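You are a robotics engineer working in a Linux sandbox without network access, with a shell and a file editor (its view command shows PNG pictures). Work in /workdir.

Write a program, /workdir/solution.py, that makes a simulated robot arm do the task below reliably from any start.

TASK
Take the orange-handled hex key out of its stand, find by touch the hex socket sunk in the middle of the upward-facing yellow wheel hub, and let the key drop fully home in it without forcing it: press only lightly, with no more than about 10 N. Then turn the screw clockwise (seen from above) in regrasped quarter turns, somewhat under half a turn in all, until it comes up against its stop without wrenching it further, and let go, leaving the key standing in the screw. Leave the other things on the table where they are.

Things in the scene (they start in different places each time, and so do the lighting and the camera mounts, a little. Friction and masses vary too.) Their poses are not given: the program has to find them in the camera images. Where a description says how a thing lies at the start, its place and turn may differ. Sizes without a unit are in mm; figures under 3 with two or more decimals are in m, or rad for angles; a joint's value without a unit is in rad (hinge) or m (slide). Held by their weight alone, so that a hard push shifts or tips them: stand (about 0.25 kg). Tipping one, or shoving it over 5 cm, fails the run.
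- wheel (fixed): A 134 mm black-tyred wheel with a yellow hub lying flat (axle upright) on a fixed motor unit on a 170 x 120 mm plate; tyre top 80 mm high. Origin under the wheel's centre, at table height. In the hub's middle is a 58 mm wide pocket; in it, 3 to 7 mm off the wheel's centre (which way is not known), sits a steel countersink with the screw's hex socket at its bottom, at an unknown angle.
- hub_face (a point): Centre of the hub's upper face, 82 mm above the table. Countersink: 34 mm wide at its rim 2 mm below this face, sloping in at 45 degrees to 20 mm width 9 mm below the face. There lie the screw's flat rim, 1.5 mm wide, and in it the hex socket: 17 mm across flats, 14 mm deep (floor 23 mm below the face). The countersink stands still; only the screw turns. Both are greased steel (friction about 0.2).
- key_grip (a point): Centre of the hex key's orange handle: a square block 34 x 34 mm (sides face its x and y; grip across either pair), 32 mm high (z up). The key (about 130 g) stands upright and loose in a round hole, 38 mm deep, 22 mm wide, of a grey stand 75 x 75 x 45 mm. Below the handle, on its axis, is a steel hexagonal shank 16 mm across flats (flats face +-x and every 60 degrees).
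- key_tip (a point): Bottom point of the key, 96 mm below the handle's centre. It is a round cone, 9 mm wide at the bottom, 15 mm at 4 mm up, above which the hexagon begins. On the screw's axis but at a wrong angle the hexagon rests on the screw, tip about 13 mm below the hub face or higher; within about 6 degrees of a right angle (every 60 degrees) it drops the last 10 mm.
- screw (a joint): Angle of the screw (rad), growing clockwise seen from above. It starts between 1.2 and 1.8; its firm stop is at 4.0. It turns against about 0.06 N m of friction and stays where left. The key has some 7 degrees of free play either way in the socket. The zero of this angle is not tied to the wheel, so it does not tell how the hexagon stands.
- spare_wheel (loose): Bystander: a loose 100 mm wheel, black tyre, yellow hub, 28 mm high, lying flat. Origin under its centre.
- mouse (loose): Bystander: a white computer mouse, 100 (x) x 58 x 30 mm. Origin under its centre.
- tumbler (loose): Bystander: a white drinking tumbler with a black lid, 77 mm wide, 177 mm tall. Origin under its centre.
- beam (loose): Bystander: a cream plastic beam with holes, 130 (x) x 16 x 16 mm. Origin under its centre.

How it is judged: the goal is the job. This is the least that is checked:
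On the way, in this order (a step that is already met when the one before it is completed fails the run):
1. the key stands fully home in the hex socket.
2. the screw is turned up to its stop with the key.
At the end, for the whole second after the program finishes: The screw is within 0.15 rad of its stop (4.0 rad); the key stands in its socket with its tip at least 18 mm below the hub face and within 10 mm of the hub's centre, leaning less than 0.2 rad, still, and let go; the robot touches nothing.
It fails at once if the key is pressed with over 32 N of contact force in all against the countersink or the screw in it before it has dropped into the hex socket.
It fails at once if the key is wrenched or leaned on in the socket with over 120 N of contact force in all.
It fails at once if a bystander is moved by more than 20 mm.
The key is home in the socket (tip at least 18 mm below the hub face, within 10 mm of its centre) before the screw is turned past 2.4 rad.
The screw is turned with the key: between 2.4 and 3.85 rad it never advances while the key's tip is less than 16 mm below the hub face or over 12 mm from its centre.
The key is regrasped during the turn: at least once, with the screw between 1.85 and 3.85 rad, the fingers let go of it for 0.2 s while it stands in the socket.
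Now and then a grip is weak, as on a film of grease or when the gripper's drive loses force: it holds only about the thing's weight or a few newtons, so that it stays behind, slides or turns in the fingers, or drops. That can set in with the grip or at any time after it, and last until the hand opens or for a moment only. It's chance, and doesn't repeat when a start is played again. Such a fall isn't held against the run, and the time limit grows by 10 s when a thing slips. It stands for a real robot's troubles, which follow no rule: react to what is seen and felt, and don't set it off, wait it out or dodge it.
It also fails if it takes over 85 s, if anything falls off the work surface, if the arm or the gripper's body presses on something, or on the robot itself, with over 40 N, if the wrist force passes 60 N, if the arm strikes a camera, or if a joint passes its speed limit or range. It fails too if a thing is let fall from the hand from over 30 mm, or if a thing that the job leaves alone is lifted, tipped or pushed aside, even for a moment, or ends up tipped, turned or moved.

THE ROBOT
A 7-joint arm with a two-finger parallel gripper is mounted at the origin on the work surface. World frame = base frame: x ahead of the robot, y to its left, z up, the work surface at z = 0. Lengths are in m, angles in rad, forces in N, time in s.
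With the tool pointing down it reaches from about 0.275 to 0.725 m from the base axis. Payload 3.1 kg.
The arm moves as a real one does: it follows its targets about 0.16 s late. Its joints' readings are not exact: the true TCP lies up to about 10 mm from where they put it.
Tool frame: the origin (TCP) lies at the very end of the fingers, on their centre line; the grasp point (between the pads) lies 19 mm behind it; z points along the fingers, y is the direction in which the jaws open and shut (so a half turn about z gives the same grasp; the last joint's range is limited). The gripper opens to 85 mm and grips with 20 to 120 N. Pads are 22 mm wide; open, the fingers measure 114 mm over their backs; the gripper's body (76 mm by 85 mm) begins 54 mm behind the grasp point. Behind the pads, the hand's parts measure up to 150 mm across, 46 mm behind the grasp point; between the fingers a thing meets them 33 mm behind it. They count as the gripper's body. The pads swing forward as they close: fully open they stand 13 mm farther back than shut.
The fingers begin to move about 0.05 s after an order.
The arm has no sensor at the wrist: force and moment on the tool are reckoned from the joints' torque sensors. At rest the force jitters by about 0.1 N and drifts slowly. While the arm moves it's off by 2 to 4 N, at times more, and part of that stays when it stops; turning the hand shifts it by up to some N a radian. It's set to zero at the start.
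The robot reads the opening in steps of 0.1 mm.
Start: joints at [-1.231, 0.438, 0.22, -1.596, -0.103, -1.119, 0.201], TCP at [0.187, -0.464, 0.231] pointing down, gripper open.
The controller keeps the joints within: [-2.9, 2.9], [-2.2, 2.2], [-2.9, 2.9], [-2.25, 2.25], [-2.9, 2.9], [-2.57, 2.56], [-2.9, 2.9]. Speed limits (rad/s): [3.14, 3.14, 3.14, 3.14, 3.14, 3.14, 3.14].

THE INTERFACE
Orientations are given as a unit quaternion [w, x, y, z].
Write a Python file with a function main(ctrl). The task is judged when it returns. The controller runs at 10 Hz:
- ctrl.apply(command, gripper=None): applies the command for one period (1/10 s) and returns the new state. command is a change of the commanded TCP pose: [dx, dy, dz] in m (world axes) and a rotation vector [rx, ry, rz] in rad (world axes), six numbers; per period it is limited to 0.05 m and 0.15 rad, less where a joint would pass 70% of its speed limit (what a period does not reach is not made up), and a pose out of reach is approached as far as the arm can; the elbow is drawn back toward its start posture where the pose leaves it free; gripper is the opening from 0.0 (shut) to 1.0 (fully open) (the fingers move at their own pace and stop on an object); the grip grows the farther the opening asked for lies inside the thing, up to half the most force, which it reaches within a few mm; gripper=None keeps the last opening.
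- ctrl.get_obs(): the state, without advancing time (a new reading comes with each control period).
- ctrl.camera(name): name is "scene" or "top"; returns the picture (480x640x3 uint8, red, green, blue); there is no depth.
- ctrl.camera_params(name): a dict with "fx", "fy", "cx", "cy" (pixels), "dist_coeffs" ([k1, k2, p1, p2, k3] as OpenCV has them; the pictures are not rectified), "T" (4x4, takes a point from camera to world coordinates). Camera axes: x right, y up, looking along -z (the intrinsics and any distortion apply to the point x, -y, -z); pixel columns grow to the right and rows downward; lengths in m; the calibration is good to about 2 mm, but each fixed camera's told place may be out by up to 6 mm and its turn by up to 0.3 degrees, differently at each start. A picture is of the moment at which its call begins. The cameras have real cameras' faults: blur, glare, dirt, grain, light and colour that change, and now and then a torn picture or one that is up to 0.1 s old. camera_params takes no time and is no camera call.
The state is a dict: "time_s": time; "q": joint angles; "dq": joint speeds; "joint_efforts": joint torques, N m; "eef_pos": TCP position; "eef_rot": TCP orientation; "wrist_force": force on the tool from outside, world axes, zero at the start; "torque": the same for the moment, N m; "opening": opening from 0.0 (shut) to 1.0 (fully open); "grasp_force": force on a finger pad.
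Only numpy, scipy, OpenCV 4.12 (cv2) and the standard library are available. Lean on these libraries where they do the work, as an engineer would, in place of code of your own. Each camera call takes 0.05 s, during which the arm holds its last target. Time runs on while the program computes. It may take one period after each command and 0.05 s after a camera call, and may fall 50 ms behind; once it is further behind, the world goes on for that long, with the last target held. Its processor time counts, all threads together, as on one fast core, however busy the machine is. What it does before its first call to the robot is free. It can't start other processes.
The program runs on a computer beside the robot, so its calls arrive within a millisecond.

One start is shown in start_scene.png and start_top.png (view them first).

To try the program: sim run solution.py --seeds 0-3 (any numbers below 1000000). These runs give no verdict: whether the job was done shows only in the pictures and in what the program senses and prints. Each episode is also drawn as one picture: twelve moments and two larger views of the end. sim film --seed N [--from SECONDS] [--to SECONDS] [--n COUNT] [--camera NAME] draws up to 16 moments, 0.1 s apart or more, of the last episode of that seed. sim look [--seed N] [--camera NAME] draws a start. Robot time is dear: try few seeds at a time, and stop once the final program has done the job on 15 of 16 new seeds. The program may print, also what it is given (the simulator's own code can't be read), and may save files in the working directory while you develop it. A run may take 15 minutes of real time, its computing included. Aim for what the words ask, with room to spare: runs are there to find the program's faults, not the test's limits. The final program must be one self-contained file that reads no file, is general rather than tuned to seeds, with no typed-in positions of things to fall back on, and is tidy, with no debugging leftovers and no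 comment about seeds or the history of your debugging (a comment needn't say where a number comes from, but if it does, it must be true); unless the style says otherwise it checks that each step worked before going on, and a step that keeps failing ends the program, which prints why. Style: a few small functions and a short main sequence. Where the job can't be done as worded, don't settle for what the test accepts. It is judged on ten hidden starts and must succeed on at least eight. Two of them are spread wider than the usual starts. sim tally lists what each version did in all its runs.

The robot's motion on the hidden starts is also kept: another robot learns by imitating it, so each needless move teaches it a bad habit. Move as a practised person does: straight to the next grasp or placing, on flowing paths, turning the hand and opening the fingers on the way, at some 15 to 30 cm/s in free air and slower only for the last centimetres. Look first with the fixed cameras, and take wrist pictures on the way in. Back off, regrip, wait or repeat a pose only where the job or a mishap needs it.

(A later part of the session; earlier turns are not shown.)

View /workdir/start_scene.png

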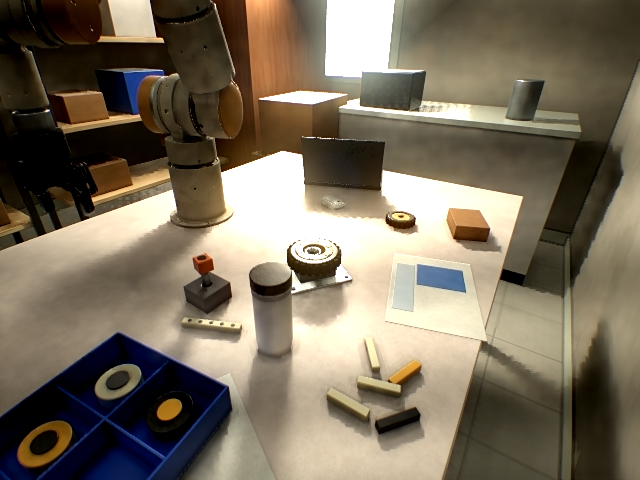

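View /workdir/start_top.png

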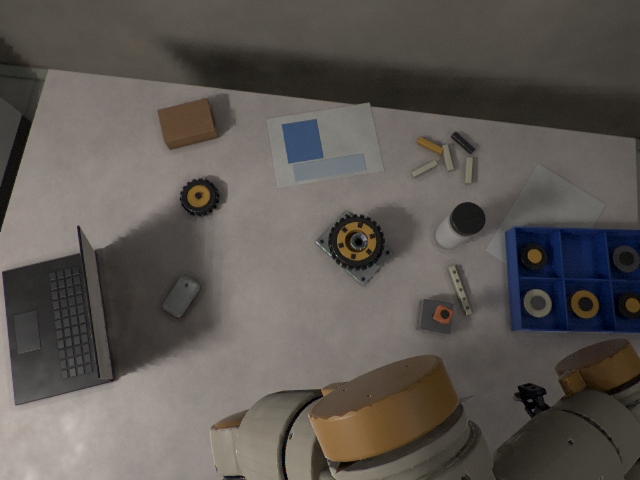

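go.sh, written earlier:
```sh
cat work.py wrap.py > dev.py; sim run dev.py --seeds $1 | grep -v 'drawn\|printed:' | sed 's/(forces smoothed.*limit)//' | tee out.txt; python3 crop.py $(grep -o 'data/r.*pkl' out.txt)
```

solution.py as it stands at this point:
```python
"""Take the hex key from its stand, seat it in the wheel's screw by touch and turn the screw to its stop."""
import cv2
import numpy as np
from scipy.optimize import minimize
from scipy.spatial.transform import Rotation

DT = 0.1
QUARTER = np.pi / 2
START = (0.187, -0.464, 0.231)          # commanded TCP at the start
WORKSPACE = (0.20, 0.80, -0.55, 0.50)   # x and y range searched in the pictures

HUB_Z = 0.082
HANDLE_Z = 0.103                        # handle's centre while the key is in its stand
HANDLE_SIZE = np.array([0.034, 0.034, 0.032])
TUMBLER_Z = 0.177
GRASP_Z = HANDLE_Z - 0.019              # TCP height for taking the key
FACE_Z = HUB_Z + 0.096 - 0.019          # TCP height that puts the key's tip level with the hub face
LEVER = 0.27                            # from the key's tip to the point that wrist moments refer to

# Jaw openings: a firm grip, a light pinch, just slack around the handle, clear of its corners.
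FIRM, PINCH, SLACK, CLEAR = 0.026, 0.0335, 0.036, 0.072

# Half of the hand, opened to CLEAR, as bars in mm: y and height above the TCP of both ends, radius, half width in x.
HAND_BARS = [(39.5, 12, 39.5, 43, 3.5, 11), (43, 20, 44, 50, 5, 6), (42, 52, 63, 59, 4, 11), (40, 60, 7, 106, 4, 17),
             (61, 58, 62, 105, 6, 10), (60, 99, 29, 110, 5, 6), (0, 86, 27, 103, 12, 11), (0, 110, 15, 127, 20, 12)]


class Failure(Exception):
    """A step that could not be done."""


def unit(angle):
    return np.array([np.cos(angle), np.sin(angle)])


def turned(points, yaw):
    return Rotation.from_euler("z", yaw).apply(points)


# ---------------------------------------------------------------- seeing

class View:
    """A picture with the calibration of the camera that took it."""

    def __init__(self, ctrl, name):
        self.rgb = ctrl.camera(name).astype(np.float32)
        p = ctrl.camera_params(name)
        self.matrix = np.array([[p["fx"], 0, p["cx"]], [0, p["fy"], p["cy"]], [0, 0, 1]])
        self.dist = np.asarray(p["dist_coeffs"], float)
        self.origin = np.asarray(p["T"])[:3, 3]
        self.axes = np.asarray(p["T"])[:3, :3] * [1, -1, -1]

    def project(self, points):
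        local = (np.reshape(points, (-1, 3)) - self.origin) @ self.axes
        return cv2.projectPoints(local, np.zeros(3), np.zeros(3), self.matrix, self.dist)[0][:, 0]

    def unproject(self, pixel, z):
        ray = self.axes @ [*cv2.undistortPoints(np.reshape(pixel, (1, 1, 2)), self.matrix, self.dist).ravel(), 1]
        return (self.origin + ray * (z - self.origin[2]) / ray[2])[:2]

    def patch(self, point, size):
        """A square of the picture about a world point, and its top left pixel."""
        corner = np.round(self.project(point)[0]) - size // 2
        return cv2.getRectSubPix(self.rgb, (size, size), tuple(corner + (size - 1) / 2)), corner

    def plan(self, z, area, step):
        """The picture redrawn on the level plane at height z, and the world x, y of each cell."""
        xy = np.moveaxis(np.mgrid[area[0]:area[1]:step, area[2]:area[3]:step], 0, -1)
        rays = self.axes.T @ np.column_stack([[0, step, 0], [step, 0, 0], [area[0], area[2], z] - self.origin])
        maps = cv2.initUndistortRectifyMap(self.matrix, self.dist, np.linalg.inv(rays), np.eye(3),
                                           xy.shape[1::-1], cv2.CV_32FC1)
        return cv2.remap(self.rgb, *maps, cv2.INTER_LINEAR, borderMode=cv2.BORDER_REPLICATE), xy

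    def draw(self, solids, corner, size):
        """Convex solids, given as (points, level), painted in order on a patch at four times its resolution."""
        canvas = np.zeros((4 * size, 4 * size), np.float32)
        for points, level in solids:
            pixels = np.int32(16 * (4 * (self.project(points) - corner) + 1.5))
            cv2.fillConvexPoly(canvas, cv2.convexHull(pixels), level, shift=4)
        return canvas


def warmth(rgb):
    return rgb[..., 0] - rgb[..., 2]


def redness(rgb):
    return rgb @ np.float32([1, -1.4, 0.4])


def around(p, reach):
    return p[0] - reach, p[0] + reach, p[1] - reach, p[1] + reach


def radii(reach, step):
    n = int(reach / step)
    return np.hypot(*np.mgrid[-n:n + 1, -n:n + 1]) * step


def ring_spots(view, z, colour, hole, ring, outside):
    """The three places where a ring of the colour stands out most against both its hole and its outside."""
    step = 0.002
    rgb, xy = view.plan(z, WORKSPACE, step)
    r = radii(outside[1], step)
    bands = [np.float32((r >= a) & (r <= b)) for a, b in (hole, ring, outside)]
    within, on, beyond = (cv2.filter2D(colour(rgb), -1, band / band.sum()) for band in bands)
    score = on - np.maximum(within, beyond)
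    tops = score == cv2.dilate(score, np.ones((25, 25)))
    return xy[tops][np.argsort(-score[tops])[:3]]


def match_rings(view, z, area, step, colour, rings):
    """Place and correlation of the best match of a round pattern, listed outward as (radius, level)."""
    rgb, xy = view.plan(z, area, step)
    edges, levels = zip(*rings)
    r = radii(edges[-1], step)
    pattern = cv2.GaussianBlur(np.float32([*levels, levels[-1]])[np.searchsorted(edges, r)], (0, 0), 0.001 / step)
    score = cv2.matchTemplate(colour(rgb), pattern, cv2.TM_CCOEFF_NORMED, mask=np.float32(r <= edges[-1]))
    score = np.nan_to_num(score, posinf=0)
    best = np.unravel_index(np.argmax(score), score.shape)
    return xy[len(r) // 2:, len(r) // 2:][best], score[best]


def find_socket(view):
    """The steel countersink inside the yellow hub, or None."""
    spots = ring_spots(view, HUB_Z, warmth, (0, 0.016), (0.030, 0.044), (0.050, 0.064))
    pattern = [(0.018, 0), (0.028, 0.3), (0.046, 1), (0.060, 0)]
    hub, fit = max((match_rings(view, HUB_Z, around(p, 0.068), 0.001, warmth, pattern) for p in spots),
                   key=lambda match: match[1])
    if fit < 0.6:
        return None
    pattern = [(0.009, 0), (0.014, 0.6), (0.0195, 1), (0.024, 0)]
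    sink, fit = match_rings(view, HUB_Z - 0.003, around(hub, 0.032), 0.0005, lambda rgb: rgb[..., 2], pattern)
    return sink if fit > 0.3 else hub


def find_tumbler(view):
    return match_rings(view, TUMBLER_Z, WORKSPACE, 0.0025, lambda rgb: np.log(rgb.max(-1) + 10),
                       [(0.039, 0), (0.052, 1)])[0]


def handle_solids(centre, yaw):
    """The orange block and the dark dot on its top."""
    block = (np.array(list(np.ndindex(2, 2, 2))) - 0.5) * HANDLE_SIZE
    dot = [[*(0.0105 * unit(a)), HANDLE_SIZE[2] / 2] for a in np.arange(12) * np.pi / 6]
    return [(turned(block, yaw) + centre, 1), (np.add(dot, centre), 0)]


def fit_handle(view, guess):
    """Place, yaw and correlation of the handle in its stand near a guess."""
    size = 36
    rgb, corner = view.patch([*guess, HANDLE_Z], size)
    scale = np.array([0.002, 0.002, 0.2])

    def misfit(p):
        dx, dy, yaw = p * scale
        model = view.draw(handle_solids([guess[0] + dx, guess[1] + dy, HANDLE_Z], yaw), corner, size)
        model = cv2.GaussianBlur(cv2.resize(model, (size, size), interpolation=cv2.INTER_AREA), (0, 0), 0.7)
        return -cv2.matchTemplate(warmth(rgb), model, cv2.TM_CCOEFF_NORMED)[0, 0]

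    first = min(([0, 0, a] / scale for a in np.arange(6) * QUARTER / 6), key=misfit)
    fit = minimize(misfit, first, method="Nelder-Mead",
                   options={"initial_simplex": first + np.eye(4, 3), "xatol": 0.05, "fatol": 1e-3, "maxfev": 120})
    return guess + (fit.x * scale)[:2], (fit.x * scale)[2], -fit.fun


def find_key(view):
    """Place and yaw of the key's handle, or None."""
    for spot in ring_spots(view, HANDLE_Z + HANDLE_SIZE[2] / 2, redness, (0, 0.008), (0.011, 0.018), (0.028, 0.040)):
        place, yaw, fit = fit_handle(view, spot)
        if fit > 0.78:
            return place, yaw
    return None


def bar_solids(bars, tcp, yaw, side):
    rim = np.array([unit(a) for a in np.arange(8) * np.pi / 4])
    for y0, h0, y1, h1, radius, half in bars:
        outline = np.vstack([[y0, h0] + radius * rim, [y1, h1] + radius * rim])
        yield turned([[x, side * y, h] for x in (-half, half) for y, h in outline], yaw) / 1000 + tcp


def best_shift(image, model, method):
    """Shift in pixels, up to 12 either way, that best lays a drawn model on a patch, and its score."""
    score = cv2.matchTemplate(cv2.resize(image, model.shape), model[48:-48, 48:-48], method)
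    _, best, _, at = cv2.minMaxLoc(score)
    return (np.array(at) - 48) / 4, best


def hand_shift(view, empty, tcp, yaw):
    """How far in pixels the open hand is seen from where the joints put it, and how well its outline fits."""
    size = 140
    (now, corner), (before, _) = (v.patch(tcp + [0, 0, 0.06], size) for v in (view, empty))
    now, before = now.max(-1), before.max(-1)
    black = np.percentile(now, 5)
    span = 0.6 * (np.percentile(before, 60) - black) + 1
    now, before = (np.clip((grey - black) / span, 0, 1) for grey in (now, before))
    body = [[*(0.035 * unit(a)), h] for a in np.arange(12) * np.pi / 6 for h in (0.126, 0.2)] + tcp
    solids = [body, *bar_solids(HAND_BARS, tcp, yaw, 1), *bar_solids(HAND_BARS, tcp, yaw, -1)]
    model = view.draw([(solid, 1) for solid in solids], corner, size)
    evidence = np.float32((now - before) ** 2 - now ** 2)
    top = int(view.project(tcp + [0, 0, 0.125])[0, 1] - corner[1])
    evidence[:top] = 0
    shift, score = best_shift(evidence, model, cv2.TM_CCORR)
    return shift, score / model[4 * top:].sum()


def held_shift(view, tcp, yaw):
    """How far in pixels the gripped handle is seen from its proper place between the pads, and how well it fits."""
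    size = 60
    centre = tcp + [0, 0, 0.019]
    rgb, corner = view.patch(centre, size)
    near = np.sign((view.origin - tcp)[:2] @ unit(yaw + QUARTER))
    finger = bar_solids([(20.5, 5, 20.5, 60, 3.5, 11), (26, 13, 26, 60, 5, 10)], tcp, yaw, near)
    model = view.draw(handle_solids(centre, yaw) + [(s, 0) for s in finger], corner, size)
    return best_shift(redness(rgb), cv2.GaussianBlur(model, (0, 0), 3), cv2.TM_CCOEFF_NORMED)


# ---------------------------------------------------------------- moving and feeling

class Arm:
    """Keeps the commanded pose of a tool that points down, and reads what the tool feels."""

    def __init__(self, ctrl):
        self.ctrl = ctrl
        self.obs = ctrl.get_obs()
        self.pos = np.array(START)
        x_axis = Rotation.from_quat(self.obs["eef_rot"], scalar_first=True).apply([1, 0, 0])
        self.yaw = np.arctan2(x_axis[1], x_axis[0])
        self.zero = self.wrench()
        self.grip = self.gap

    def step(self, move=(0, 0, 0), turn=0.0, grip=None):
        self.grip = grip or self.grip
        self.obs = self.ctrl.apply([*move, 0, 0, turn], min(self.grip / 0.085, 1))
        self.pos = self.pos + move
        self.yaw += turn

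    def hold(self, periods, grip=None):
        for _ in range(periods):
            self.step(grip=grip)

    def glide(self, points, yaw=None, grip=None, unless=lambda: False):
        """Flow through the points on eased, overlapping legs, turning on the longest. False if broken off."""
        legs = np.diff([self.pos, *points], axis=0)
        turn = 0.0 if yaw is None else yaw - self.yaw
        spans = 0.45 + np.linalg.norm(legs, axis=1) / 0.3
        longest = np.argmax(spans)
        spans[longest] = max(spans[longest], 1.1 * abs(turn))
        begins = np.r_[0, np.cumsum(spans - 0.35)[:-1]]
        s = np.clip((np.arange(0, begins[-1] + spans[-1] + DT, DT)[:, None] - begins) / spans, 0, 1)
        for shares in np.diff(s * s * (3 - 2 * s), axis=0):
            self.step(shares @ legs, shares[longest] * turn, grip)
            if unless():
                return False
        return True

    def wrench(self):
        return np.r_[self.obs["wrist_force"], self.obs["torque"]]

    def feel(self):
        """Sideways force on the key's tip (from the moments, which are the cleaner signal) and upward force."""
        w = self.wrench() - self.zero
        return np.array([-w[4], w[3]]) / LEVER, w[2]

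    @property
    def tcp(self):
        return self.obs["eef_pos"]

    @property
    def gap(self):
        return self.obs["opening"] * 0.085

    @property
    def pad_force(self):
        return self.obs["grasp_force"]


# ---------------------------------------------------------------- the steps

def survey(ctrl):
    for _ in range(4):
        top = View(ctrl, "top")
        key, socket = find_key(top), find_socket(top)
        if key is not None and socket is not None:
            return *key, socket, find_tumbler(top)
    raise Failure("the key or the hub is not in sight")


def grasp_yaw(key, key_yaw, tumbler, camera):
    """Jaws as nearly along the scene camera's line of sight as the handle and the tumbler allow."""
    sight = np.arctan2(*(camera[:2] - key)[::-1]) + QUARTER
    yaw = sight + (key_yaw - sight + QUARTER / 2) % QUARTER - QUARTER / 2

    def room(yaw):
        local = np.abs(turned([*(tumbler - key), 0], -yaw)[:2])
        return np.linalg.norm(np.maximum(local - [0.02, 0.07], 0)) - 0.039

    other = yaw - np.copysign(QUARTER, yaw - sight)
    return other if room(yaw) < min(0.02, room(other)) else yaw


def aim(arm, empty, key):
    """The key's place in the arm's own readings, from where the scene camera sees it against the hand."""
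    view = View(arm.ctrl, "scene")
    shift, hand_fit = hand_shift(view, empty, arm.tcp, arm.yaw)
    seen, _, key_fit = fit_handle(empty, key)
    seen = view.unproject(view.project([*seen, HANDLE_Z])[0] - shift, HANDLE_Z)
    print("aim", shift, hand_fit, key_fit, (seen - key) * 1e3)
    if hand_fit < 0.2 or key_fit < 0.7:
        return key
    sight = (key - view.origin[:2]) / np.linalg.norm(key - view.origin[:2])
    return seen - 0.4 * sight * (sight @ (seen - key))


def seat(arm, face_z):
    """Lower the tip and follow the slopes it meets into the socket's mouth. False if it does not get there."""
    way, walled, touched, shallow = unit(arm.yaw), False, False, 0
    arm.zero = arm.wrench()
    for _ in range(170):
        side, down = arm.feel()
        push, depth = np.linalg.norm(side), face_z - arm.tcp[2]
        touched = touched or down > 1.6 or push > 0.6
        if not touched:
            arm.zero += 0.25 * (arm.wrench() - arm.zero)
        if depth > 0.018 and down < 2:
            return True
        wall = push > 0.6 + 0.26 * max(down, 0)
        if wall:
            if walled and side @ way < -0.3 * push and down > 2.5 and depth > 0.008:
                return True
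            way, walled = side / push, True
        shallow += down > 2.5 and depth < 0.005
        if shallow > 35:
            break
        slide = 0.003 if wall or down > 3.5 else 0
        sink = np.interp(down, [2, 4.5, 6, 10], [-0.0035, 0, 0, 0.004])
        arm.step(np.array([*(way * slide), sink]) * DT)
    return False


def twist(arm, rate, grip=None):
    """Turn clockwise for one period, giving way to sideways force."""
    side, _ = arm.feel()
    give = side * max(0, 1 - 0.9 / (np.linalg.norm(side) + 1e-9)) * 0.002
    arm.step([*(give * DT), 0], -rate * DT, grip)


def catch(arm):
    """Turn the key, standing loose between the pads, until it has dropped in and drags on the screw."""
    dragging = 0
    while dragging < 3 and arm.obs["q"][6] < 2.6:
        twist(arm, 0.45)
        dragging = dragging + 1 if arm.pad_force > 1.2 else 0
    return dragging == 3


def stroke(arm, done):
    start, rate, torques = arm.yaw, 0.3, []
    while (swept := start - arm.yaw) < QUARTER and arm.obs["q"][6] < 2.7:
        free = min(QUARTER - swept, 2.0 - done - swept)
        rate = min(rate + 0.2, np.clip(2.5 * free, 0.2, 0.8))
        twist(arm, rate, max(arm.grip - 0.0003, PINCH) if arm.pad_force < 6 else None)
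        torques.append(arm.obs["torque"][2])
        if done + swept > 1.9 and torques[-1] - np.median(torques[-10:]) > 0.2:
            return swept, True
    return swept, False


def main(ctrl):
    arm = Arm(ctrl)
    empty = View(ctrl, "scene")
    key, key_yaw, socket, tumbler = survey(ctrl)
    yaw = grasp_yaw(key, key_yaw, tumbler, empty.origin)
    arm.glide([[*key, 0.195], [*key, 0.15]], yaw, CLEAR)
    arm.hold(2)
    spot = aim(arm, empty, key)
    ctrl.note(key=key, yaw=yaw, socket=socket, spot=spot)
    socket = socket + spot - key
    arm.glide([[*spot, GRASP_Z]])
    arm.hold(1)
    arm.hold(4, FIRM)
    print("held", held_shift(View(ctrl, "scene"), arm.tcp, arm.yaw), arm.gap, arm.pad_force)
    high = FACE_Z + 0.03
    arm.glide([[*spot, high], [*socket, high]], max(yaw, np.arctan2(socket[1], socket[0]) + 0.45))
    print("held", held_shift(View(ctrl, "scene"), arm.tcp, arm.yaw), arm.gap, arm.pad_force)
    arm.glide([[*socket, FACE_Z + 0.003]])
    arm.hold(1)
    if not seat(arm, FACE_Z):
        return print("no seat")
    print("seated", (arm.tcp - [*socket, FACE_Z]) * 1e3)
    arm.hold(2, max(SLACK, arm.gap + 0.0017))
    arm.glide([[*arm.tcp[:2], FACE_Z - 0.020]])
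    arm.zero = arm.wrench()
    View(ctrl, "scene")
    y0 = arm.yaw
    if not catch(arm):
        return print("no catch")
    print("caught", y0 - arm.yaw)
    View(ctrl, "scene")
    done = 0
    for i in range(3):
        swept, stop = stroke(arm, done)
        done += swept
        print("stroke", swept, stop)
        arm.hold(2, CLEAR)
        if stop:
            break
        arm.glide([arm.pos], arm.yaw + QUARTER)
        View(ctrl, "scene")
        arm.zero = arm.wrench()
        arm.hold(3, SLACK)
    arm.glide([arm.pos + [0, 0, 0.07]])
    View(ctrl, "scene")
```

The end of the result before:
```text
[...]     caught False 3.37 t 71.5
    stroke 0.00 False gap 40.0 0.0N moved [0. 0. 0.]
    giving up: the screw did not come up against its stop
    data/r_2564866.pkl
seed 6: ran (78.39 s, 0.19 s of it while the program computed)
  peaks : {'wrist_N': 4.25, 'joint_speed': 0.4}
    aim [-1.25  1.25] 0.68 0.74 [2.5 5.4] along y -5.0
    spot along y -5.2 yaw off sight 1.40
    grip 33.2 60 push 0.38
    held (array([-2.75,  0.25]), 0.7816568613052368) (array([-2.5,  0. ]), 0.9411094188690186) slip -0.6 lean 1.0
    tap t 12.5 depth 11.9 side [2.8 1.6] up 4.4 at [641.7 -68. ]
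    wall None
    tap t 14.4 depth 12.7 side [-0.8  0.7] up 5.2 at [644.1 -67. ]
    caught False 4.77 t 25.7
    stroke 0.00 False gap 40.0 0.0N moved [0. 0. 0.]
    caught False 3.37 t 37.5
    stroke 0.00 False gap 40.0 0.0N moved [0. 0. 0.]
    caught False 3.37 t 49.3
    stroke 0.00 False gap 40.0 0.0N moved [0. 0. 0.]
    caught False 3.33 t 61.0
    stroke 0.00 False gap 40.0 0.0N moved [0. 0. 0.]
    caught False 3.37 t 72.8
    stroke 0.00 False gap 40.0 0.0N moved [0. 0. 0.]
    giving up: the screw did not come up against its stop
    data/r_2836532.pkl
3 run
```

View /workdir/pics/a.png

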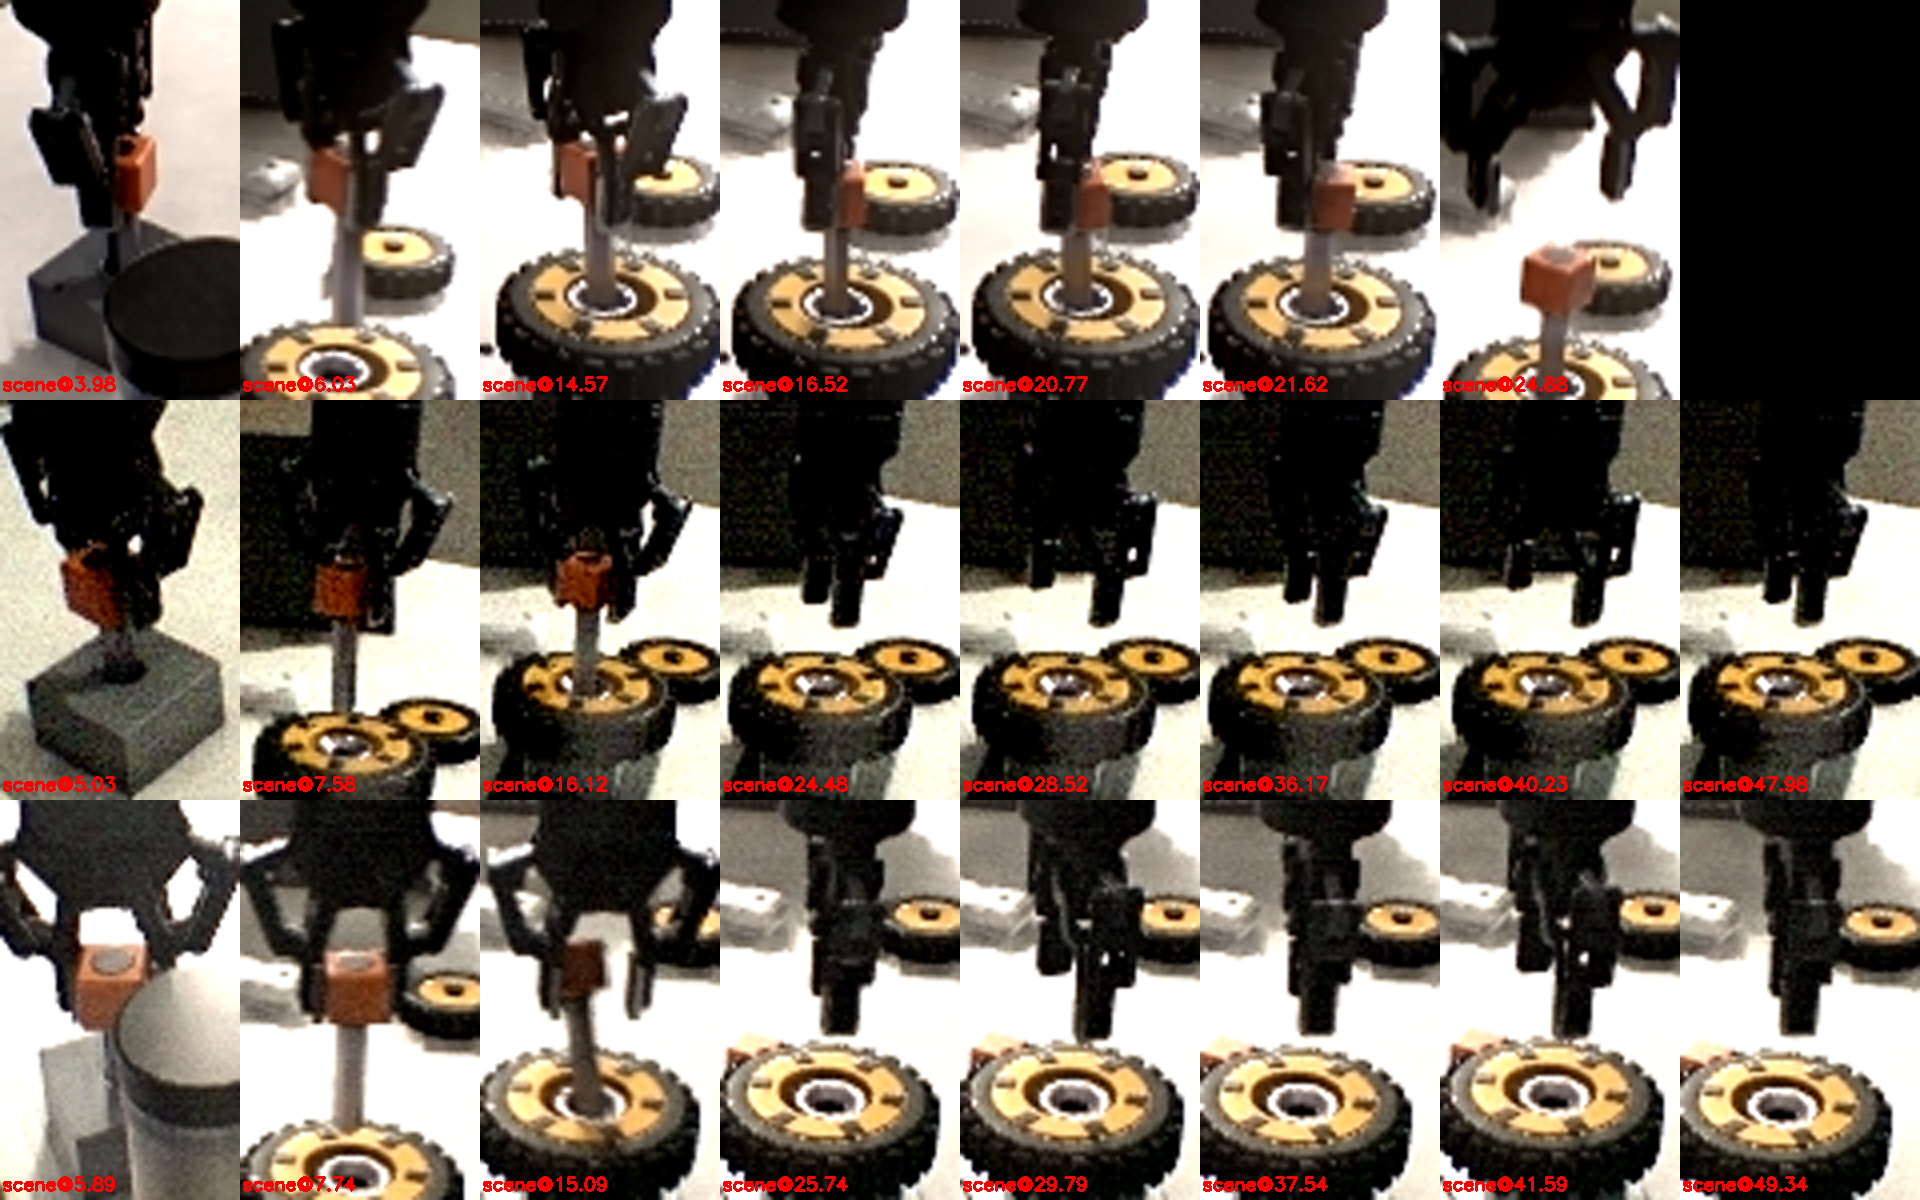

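```bash
cd /workdir; python3 - <<'E'
s=open('work.py').read()
def rep(a,b,new):
    global s
    i=s.index(a);j=s.index(b,i);s=s[:i]+new+s[j:]
s=s.replace("GRASP_Z = HANDLE_Z - 0.019  ","GRASP_Z = HANDLE_Z - 0.016  ").replace("tcp + [0, 0, 0.019]","tcp + [0, 0, HANDLE_Z - GRASP_Z]")
rep("def feel_for_mouth","    way, sloped",'''def feel_for_mouth(arm, face_z, slip):
    """Tap the tip down and hop it along the slopes it meets until it stands in the socket's mouth.

    That is so once it is deeper than the screw's rim, or hemmed in by two facing walls.
    Returns the step that is left to the middle and the periods since the tip was free, or None.
    """
''')
s=s.replace('''        if depth > 0.012:
            return True
''','''        if depth > 0.0112:
            return 0.002 * side / max(push, 2.5), age
''').replace('''            return False
        print("wall"''','''            return None
        print("wall"''').replace('''        age = tap(arm, face_z - 0.0145)
''','''        age = tap(arm, face_z - 0.0125)
        free = len(arm.wrenches) - age
''').replace('''depth > 0.0075:
            return True''','''depth > 0.0075:
            return 0.002 * wall, len(arm.wrenches) - free''').replace('''wall), 0]])
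    return False''','''wall), 0]])
    return None''').replace('''        if feel_for_mouth(arm, face_z, slip):
            return
''','''        if found := feel_for_mouth(arm, face_z, slip):
            return found
''')
rep("def twist(","def twist(",'''def ease(arm):
    """The opening that brings the grip toward a light pinch, in which the key slides rather than presses hard."""
    return max(arm.grip, arm.gap - 0.0002) + (arm.pad_force - 6.5) * (1.3e-5 if arm.pad_force > 6.5 else 3e-5)


def engage(arm, centring, age):
    """Turn the lightly pressed key until its hexagon enters the socket and has sunk 5 mm into it."""
    for n in range(5):
        arm.step([*(centring * (n > 0) / 4), 0], grip=ease(arm))
    start, rest, rate = arm.yaw, arm.tcp[2], 0.0
    for n in range(age + 5, age + 110):
        up = arm.feel(n)[1]
        print("  eng %.1f z %.1f up %.1f yaw %.2f gap %.2f pad %.1f" % (arm.obs["time_s"], arm.tcp[2] * 1e3, up, start - arm.yaw, arm.gap * 1e3, arm.pad_force)) #D
        if up > 3.5:
            rest, rate = arm.tcp[2], min(rate + 0.15, 0.42)
        elif arm.tcp[2] < rest - 0.005:
            return
        else:
            rate = min(rate, 0.12)
        if arm.gap < 0.030 or arm.obs["q"][6] > 2.6:
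            break
        sink = np.interp(up, [2, 3.5, 8, 9.5, 12], [0.007, 0.0025, 0.0025, 0, -0.004])
        arm.step([0, 0, -sink * DT], -rate * DT, ease(arm))
    raise Failure("the key does not enter the socket")


''')
rep("def catch(","def stroke(",'''def catch(arm):
    """Turn the slack jaws until the key, standing loose and home between them, drags on the screw."""
    for _ in range(20):
        twist(arm, 0.45 * (arm.obs["q"][6] < 2.75), SLACK)
        if min(arm.pad_forces[-3:]) > 0.6:
            return True
    return False


''')
s=s.replace("arm.yaw + skew + QUARTER * (1 if caught else 2))","arm.yaw + (skew + QUARTER if caught else 0.9))").replace("    for _ in range(5):\n        start, yaw","    for _ in range(4):\n        start, yaw")
rep("        seat(arm, face_z, slip)\n","        View(ctrl, \"scene\") #D\n        drive",'''        step, age = seat(arm, face_z, slip)
        engage(arm, step + lean * unit(arm.yaw + QUARTER), age)
        arm.hold(2, SLACK)
''')
s=s.replace("arm.glide([[*centre, start[2]]]","arm.glide([[*centre, GRASP_Z + HUB_Z - TIP_Z - 0.021]]")
open('work.py','w').write(s)
E
sh go.sh 5-6
```

View /workdir/pics/a.png

```text
seed 5: ran (27.72 s, 0.12 s of it while the program computed)
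  peaks : {'wrist_N': 11.85, 'joint_speed': 0.29}
    aim [-1.75  1.  ] 0.79 0.90 [6.3 1.3] along y -6.0
    spot along y -4.8 yaw off sight 0.60
    grip 34.0 60 push -0.56
    the key slipped; taking it again
    grip 33.2 60 push -0.22
    held (array([-3.25, -0.25]), 0.9447969794273376) (array([-3.,  1.]), 0.9487209916114807) slip 3.8 lean -1.0
    tap t 13.5 depth 7.6 side [1.5 2.6] up 4.6 at [570.  152.5]
    wall None
    tap t 15.9 depth 12.0 side [2.1 4.4] up 4.6 at [572.6 156.5]
      eng 16.4 z 150.2 up 1.2 yaw 0.00 gap 33.75 pad 5.8
      eng 16.5 z 150.3 up 0.2 yaw 0.00 gap 33.75 pad 5.7
      eng 16.6 z 150.2 up 1.3 yaw 0.00 gap 33.75 pad 6.5
      eng 16.7 z 150.0 up 3.9 yaw 0.00 gap 33.75 pad 6.8
      eng 16.8 z 149.8 up 7.0 yaw 0.01 gap 33.75 pad 7.2
      eng 16.9 z 149.5 up 7.7 yaw 0.04 gap 33.75 pad 7.3
      eng 17.0 z 149.3 up 7.9 yaw 0.09 gap 33.75 pad 7.4
      eng 17.1 z 149.0 up 5.5 yaw 0.13 gap 33.75 pad 7.1
      eng 17.2 z 148.3 up 2.5 yaw 0.17 gap 33.75 pad 6.9
      eng 17.3 z 148.2 up 4.9 yaw 0.18 gap 33.75 pad 7.1
      eng 17.4 z 147.8 up 6.6 yaw 0.21 gap 33.75 pad 7.3
      eng 17.5 z 147.5 up 7.8 yaw 0.25 gap 33.75 pad 7.4
      eng 17.6 z 147.4 up 8.5 yaw 0.29 gap 33.75 pad 7.5
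      eng 17.7 z 147.2 up 8.3 yaw 0.34 gap 33.75 pad 7.5
      eng 17.8 z 147.1 up 9.1 yaw 0.38 gap 33.75 pad 7.3
      eng 17.9 z 147.0 up 7.7 yaw 0.42 gap 33.75 pad 6.5
      eng 18.0 z 146.9 up 9.3 yaw 0.46 gap 33.75 pad 6.7
      eng 18.1 z 146.8 up 8.6 yaw 0.50 gap 33.75 pad 6.5
      eng 18.2 z 146.7 up 9.8 yaw 0.55 gap 33.75 pad 7.2
      eng 18.3 z 146.7 up 10.6 yaw 0.59 gap 33.85 pad 6.9
      eng 18.4 z 146.7 up 10.5 yaw 0.63 gap 33.85 pad 7.4
      eng 18.5 z 146.7 up 9.1 yaw 0.67 gap 33.85 pad 7.1
      eng 18.6 z 146.7 up 8.3 yaw 0.71 gap 33.85 pad 7.1
      eng 18.7 z 146.7 up 8.5 yaw 0.76 gap 33.85 pad 7.0
      eng 18.8 z 146.6 up 8.9 yaw 0.80 gap 33.85 pad 7.8
      eng 18.9 z 146.6 up 9.8 yaw 0.84 gap 33.85 pad 7.8
      eng 19.0 z 146.5 up 10.2 yaw 0.88 gap 33.85 pad 8.0
      eng 19.1 z 146.5 up 9.8 yaw 0.92 gap 33.95 pad 8.0
      eng 19.2 z 146.5 up 9.3 yaw 0.97 gap 33.95 pad 8.0
      eng 19.3 z 146.5 up 9.2 yaw 1.01 gap 33.95 pad 8.1
      eng 19.4 z 146.4 up 9.7 yaw 1.05 gap 33.95 pad 8.4
      eng 19.5 z 146.4 up 9.3 yaw 1.09 gap 33.95 pad 8.6
      eng 19.6 z 146.4 up 9.4 yaw 1.13 gap 34.06 pad 8.5
      eng 19.7 z 146.3 up 9.7 yaw 1.18 gap 34.06 pad 8.9
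      eng 19.8 z 146.3 up 9.4 yaw 1.22 gap 34.06 pad 8.8
      eng 19.9 z 146.3 up 9.0 yaw 1.26 gap 34.06 pad 8.9
      eng 20.0 z 146.2 up 9.4 yaw 1.30 gap 34.16 pad 9.4
      eng 20.1 z 146.2 up 10.0 yaw 1.34 gap 34.16 pad 9.2
      eng 20.2 z 146.1 up 9.3 yaw 1.39 gap 34.16 pad 9.3
      eng 20.3 z 146.1 up 9.4 yaw 1.43 gap 34.26 pad 9.7
      eng 20.4 z 146.1 up 7.8 yaw 1.47 gap 34.26 pad 9.3
      eng 20.5 z 146.0 up 8.5 yaw 1.51 gap 34.37 pad 9.6
      eng 20.6 z 145.9 up 10.4 yaw 1.55 gap 34.37 pad 9.9
      eng 20.7 z 145.8 up 11.9 yaw 1.60 gap 34.37 pad 10.3
      eng 20.8 z 145.8 up 10.1 yaw 1.64 gap 34.47 pad 10.1
      eng 20.9 z 145.9 up 8.5 yaw 1.68 gap 34.47 pad 9.6
      eng 21.0 z 145.8 up 8.9 yaw 1.72 gap 34.57 pad 9.6
      eng 21.1 z 145.8 up 8.5 yaw 1.76 gap 34.57 pad 9.6
      eng 21.2 z 145.7 up 9.3 yaw 1.81 gap 34.68 pad 9.4
      eng 21.3 z 145.7 up 9.1 yaw 1.85 gap 34.68 pad 9.6
      eng 21.4 z 145.6 up 10.2 yaw 1.89 gap 34.68 pad 9.5
      eng 21.5 z 145.6 up 9.7 yaw 1.93 gap 34.78 pad 9.4
      eng 21.6 z 145.5 up 10.5 yaw 1.97 gap 34.78 pad 9.4
      eng 21.7 z 145.5 up 8.6 yaw 2.02 gap 34.78 pad 8.9
      eng 21.8 z 145.4 up 8.0 yaw 2.06 gap 34.88 pad 8.8
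      eng 21.9 z 145.4 up 7.8 yaw 2.10 gap 34.88 pad 8.7
      eng 22.0 z 145.3 up 8.8 yaw 2.14 gap 34.88 pad 8.8
      eng 22.1 z 145.2 up 10.5 yaw 2.18 gap 34.99 pad 8.7
      eng 22.2 z 145.1 up 10.6 yaw 2.23 gap 34.99 pad 8.5
      eng 22.3 z 145.1 up 11.5 yaw 2.27 gap 34.99 pad 8.3
      eng 22.4 z 145.1 up 10.4 yaw 2.31 gap 34.99 pad 8.0
      eng 22.5 z 145.1 up 7.4 yaw 2.35 gap 34.99 pad 7.8
      eng 22.6 z 145.1 up 6.9 yaw 2.39 gap 35.09 pad 7.0
      eng 22.7 z 145.0 up 7.1 yaw 2.44 gap 35.09 pad 7.0
      eng 22.8 z 145.0 up 8.1 yaw 2.48 gap 35.09 pad 6.7
      eng 22.9 z 144.8 up 8.6 yaw 2.52 gap 35.09 pad 6.4
      eng 23.0 z 144.7 up 9.8 yaw 2.56 gap 35.09 pad 6.0
      eng 23.1 z 144.6 up 9.5 yaw 2.60 gap 35.09 pad 5.2
      eng 23.2 z 144.4 up 9.7 yaw 2.65 gap 35.09 pad 4.1
      eng 23.3 z 144.2 up 7.6 yaw 2.69 gap 34.99 pad 3.8
      eng 23.4 z 144.2 up 7.9 yaw 2.73 gap 34.88 pad 4.5
      eng 23.5 z 144.1 up 8.0 yaw 2.77 gap 34.88 pad 4.4
      eng 23.6 z 143.9 up 6.1 yaw 2.81 gap 34.78 pad 3.7
      eng 23.7 z 143.5 up 7.0 yaw 2.86 gap 34.68 pad 3.2
      eng 23.8 z 143.2 up 6.8 yaw 2.90 gap 34.57 pad 3.1
      eng 23.9 z 142.9 up 8.1 yaw 2.94 gap 34.47 pad 3.0
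      eng 24.0 z 142.7 up 7.7 yaw 2.98 gap 34.37 pad 3.2
      eng 24.1 z 142.4 up 7.7 yaw 3.02 gap 34.26 pad 3.1
      eng 24.2 z 142.2 up 9.0 yaw 3.07 gap 34.16 pad 4.2
      eng 24.3 z 142.1 up 7.3 yaw 3.11 gap 34.16 pad 4.0
      eng 24.4 z 142.0 up 7.8 yaw 3.15 gap 34.06 pad 5.2
      eng 24.5 z 141.9 up 6.4 yaw 3.19 gap 34.06 pad 4.8
      eng 24.6 z 141.4 up 2.6 yaw 3.23 gap 33.95 pad 1.1
      eng 24.7 z 141.0 up 6.0 yaw 3.25 gap 33.85 pad 5.5
      eng 24.8 z 141.0 up 4.7 yaw 3.27 gap 33.85 pad 5.7
      eng 24.9 z 140.8 up 3.2 yaw 3.32 gap 33.75 pad 6.3
      eng 25.0 z 140.7 up 4.8 yaw 3.33 gap 33.75 pad 6.5
      eng 25.1 z 140.4 up 10.1 yaw 3.35 gap 33.75 pad 7.1
      eng 25.2 z 139.4 up 5.7 yaw 3.40 gap 33.75 pad 7.1
      eng 25.3 z 139.2 up 2.6 yaw 3.44 gap 33.75 pad 7.0
      eng 25.4 z 139.1 up 2.2 yaw 3.45 gap 33.75 pad 7.2
      eng 25.5 z 138.6 up 4.1 yaw 3.46 gap 33.75 pad 7.4
      eng 25.6 z 137.2 up 4.7 yaw 3.49 gap 33.75 pad 9.4
      eng 25.7 z 136.3 up 3.4 yaw 3.53 gap 33.75 pad 11.4
      eng 25.8 z 136.0 up 2.1 yaw 3.54 gap 33.85 pad 10.1
      eng 25.9 z 136.0 up -0.3 yaw 3.56 gap 33.85 pad 9.1
      eng 26.0 z 136.1 up -0.7 yaw 3.57 gap 33.85 pad 8.0
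      eng 26.1 z 136.1 up 1.4 yaw 3.58 gap 33.95 pad 6.8
      eng 26.2 z 135.8 up 3.9 yaw 3.59 gap 33.95 pad 6.1
      eng 26.3 z 135.7 up 7.7 yaw 3.62 gap 33.95 pad 5.0
      eng 26.4 z 135.4 up 9.2 yaw 3.66 gap 33.95 pad 4.3
    giving up: the key does not enter the socket
    data/r_2564866.pkl
seed 6: ran (24.75 s, 0.1 s of it while the program computed)
  peaks : {'wrist_N': 12.15, 'joint_speed': 0.31}
    aim [-1.25  1.25] 0.68 0.74 [2.5 5.4] along y -5.0
    spot along y -5.2 yaw off sight 1.40
    grip 33.2 60 push 0.27
    held (array([-2.75,  0.  ]), 0.7992097735404968) (array([-2.25, -0.25]), 0.9345886707305908) slip -0.6 lean 1.0
    tap t 12.4 depth 11.8 side [2.7 1.7] up 4.3 at [641.8 -68. ]
      eng 12.9 z 151.4 up 0.7 yaw 0.00 gap 34.06 pad 7.2
      eng 13.1 z 151.1 up 0.6 yaw 0.00 gap 34.06 pad 7.0
      eng 13.2 z 150.7 up 1.2 yaw 0.00 gap 34.16 pad 7.3
      eng 13.2 z 150.4 up 2.6 yaw 0.00 gap 34.16 pad 7.8
      eng 13.3 z 150.1 up 3.8 yaw 0.00 gap 34.16 pad 8.3
      eng 13.4 z 149.8 up 5.7 yaw 0.02 gap 34.16 pad 8.8
      eng 13.6 z 149.6 up 11.1 yaw 0.04 gap 34.16 pad 8.1
      eng 13.7 z 149.6 up 11.8 yaw 0.09 gap 34.26 pad 8.0
      eng 13.8 z 149.6 up 10.6 yaw 0.13 gap 34.26 pad 8.2
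      eng 13.8 z 149.6 up 8.8 yaw 0.17 gap 34.26 pad 8.1
      eng 13.9 z 149.7 up 7.3 yaw 0.21 gap 34.26 pad 8.1
      eng 14.1 z 149.7 up 7.3 yaw 0.25 gap 34.26 pad 8.2
      eng 14.2 z 149.7 up 7.7 yaw 0.30 gap 34.37 pad 8.3
      eng 14.2 z 149.6 up 9.1 yaw 0.34 gap 34.37 pad 9.4
      eng 14.3 z 149.6 up 10.1 yaw 0.38 gap 34.37 pad 9.4
      eng 14.4 z 149.6 up 9.8 yaw 0.42 gap 34.47 pad 9.6
      eng 14.6 z 149.6 up 9.4 yaw 0.46 gap 34.47 pad 9.7
      eng 14.7 z 149.6 up 9.5 yaw 0.51 gap 34.47 pad 9.7
      eng 14.8 z 149.6 up 9.3 yaw 0.55 gap 34.57 pad 9.8
      eng 14.8 z 149.6 up 9.3 yaw 0.59 gap 34.57 pad 9.8
      eng 14.9 z 149.6 up 8.6 yaw 0.63 gap 34.68 pad 9.7
      eng 15.1 z 149.6 up 9.0 yaw 0.68 gap 34.68 pad 10.0
      eng 15.2 z 149.6 up 10.1 yaw 0.72 gap 34.78 pad 10.3
      eng 15.2 z 149.6 up 10.2 yaw 0.76 gap 34.78 pad 10.0
      eng 15.3 z 149.6 up 10.3 yaw 0.80 gap 34.78 pad 10.2
      eng 15.4 z 149.6 up 8.3 yaw 0.84 gap 34.88 pad 9.5
      eng 15.6 z 149.6 up 8.4 yaw 0.89 gap 34.88 pad 8.9
      eng 15.7 z 149.6 up 9.1 yaw 0.93 gap 34.99 pad 8.9
      eng 15.8 z 149.5 up 10.2 yaw 0.97 gap 34.99 pad 9.4
      eng 15.8 z 149.5 up 10.5 yaw 1.01 gap 34.99 pad 9.1
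      eng 15.9 z 149.5 up 10.1 yaw 1.05 gap 35.09 pad 8.8
      eng 16.1 z 149.5 up 9.1 yaw 1.10 gap 35.09 pad 8.1
      eng 16.1 z 149.5 up 9.4 yaw 1.14 gap 35.09 pad 7.9
      eng 16.2 z 149.5 up 9.1 yaw 1.18 gap 35.09 pad 7.7
      eng 16.4 z 149.4 up 9.5 yaw 1.22 gap 35.09 pad 7.9
      eng 16.4 z 149.4 up 9.9 yaw 1.26 gap 35.09 pad 7.5
      eng 16.6 z 149.4 up 9.0 yaw 1.31 gap 35.19 pad 7.3
      eng 16.6 z 149.3 up 8.9 yaw 1.35 gap 35.19 pad 7.1
      eng 16.8 z 149.3 up 8.8 yaw 1.39 gap 35.19 pad 7.2
      eng 16.9 z 149.3 up 9.4 yaw 1.43 gap 35.19 pad 7.2
      eng 16.9 z 149.2 up 9.8 yaw 1.47 gap 35.19 pad 7.1
      eng 17.1 z 149.2 up 9.8 yaw 1.52 gap 35.19 pad 7.2
      eng 17.1 z 149.2 up 9.5 yaw 1.56 gap 35.19 pad 7.3
      eng 17.2 z 149.2 up 8.3 yaw 1.60 gap 35.19 pad 7.3
      eng 17.4 z 149.1 up 8.4 yaw 1.64 gap 35.19 pad 7.2
      eng 17.4 z 149.0 up 9.5 yaw 1.68 gap 35.19 pad 7.2
      eng 17.6 z 148.6 up 1.2 yaw 1.73 gap 35.19 pad 7.0
      eng 17.6 z 147.4 up -1.2 yaw 1.74 gap 35.30 pad 8.4
      eng 17.8 z 147.3 up 0.4 yaw 1.75 gap 35.30 pad 7.9
      eng 17.9 z 147.2 up 0.2 yaw 1.76 gap 35.30 pad 8.3
      eng 17.9 z 147.0 up 3.1 yaw 1.77 gap 35.30 pad 13.2
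      eng 18.1 z 146.4 up 3.6 yaw 1.79 gap 35.40 pad 13.1
      eng 18.1 z 145.8 up 6.6 yaw 1.81 gap 35.50 pad 13.0
      eng 18.2 z 145.2 up 7.6 yaw 1.85 gap 35.61 pad 12.1
      eng 18.4 z 145.1 up 7.4 yaw 1.90 gap 35.61 pad 10.9
      eng 18.4 z 145.0 up 6.5 yaw 1.94 gap 35.71 pad 9.8
      eng 18.6 z 145.0 up 6.2 yaw 1.98 gap 35.71 pad 8.6
      eng 18.6 z 144.8 up 4.7 yaw 2.02 gap 35.71 pad 5.4
      eng 18.8 z 144.1 up 5.0 yaw 2.06 gap 35.71 pad 3.4
      eng 18.9 z 143.2 up 2.5 yaw 2.11 gap 35.71 pad 2.4
      eng 18.9 z 142.6 up 3.8 yaw 2.12 gap 35.50 pad 2.2
      eng 19.1 z 142.5 up 3.1 yaw 2.15 gap 35.40 pad 3.4
      eng 19.1 z 142.6 up 4.7 yaw 2.16 gap 35.40 pad 4.0
      eng 19.2 z 142.5 up 6.9 yaw 2.18 gap 35.30 pad 4.5
      eng 19.4 z 142.0 up 6.8 yaw 2.23 gap 35.30 pad 5.9
      eng 19.4 z 141.9 up 6.3 yaw 2.27 gap 35.30 pad 5.6
      eng 19.6 z 141.9 up 7.1 yaw 2.31 gap 35.19 pad 5.6
      eng 19.6 z 141.1 up 6.4 yaw 2.35 gap 35.19 pad 4.5
      eng 19.8 z 140.5 up 5.4 yaw 2.39 gap 35.09 pad 2.4
      eng 19.9 z 140.0 up 5.3 yaw 2.44 gap 34.99 pad 2.7
      eng 19.9 z 139.6 up 5.0 yaw 2.48 gap 34.88 pad 2.7
      eng 20.1 z 139.2 up 4.6 yaw 2.52 gap 34.68 pad 2.8
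      eng 20.1 z 138.7 up 6.1 yaw 2.56 gap 34.57 pad 2.9
      eng 20.2 z 138.3 up 6.9 yaw 2.60 gap 34.47 pad 3.2
      eng 20.4 z 138.0 up 6.5 yaw 2.65 gap 34.47 pad 3.8
      eng 20.4 z 137.9 up 7.6 yaw 2.69 gap 34.37 pad 4.9
      eng 20.6 z 137.8 up 9.7 yaw 2.73 gap 34.37 pad 5.7
      eng 20.6 z 137.5 up 7.7 yaw 2.77 gap 34.37 pad 6.1
      eng 20.8 z 137.4 up 7.7 yaw 2.81 gap 34.26 pad 6.2
      eng 20.9 z 137.3 up 8.5 yaw 2.86 gap 34.26 pad 6.4
      eng 20.9 z 137.1 up 7.0 yaw 2.90 gap 34.26 pad 6.5
      eng 21.1 z 136.9 up 7.1 yaw 2.94 gap 34.26 pad 6.6
      eng 21.1 z 136.7 up 6.9 yaw 2.98 gap 34.26 pad 6.8
      eng 21.2 z 136.5 up 8.0 yaw 3.02 gap 34.26 pad 7.1
      eng 21.4 z 136.3 up 7.9 yaw 3.07 gap 34.26 pad 7.6
      eng 21.4 z 136.1 up 7.8 yaw 3.11 gap 34.26 pad 8.0
      eng 21.6 z 135.9 up 7.5 yaw 3.15 gap 34.26 pad 8.6
      eng 21.6 z 135.7 up 7.9 yaw 3.19 gap 34.26 pad 9.1
      eng 21.8 z 135.5 up 9.0 yaw 3.23 gap 34.26 pad 9.9
      eng 21.9 z 135.3 up 6.6 yaw 3.28 gap 34.37 pad 9.9
      eng 21.9 z 135.1 up 7.1 yaw 3.32 gap 34.37 pad 10.3
      eng 22.1 z 135.0 up 7.4 yaw 3.36 gap 34.47 pad 10.1
      eng 22.1 z 134.7 up 8.4 yaw 3.40 gap 34.47 pad 10.3
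      eng 22.2 z 134.6 up 7.9 yaw 3.44 gap 34.57 pad 10.2
      eng 22.4 z 134.4 up 8.2 yaw 3.49 gap 34.57 pad 10.7
      eng 22.4 z 134.2 up 7.0 yaw 3.53 gap 34.68 pad 10.6
      eng 22.6 z 134.1 up 7.7 yaw 3.57 gap 34.68 pad 10.6
      eng 22.6 z 133.8 up 6.9 yaw 3.61 gap 34.78 pad 10.6
      eng 22.8 z 133.7 up 9.1 yaw 3.65 gap 34.78 pad 10.3
      eng 22.9 z 133.6 up 10.7 yaw 3.70 gap 34.88 pad 10.7
      eng 22.9 z 133.6 up 11.1 yaw 3.74 gap 34.88 pad 10.4
      eng 23.1 z 133.6 up 10.8 yaw 3.78 gap 34.99 pad 10.7
      eng 23.1 z 133.6 up 8.1 yaw 3.82 gap 34.99 pad 10.0
      eng 23.2 z 133.6 up 8.5 yaw 3.86 gap 35.09 pad 9.9
      eng 23.4 z 133.6 up 7.8 yaw 3.91 gap 35.09 pad 10.1
    giving up: the key does not enter the socket
    data/r_2836532.pkl
2 run
```

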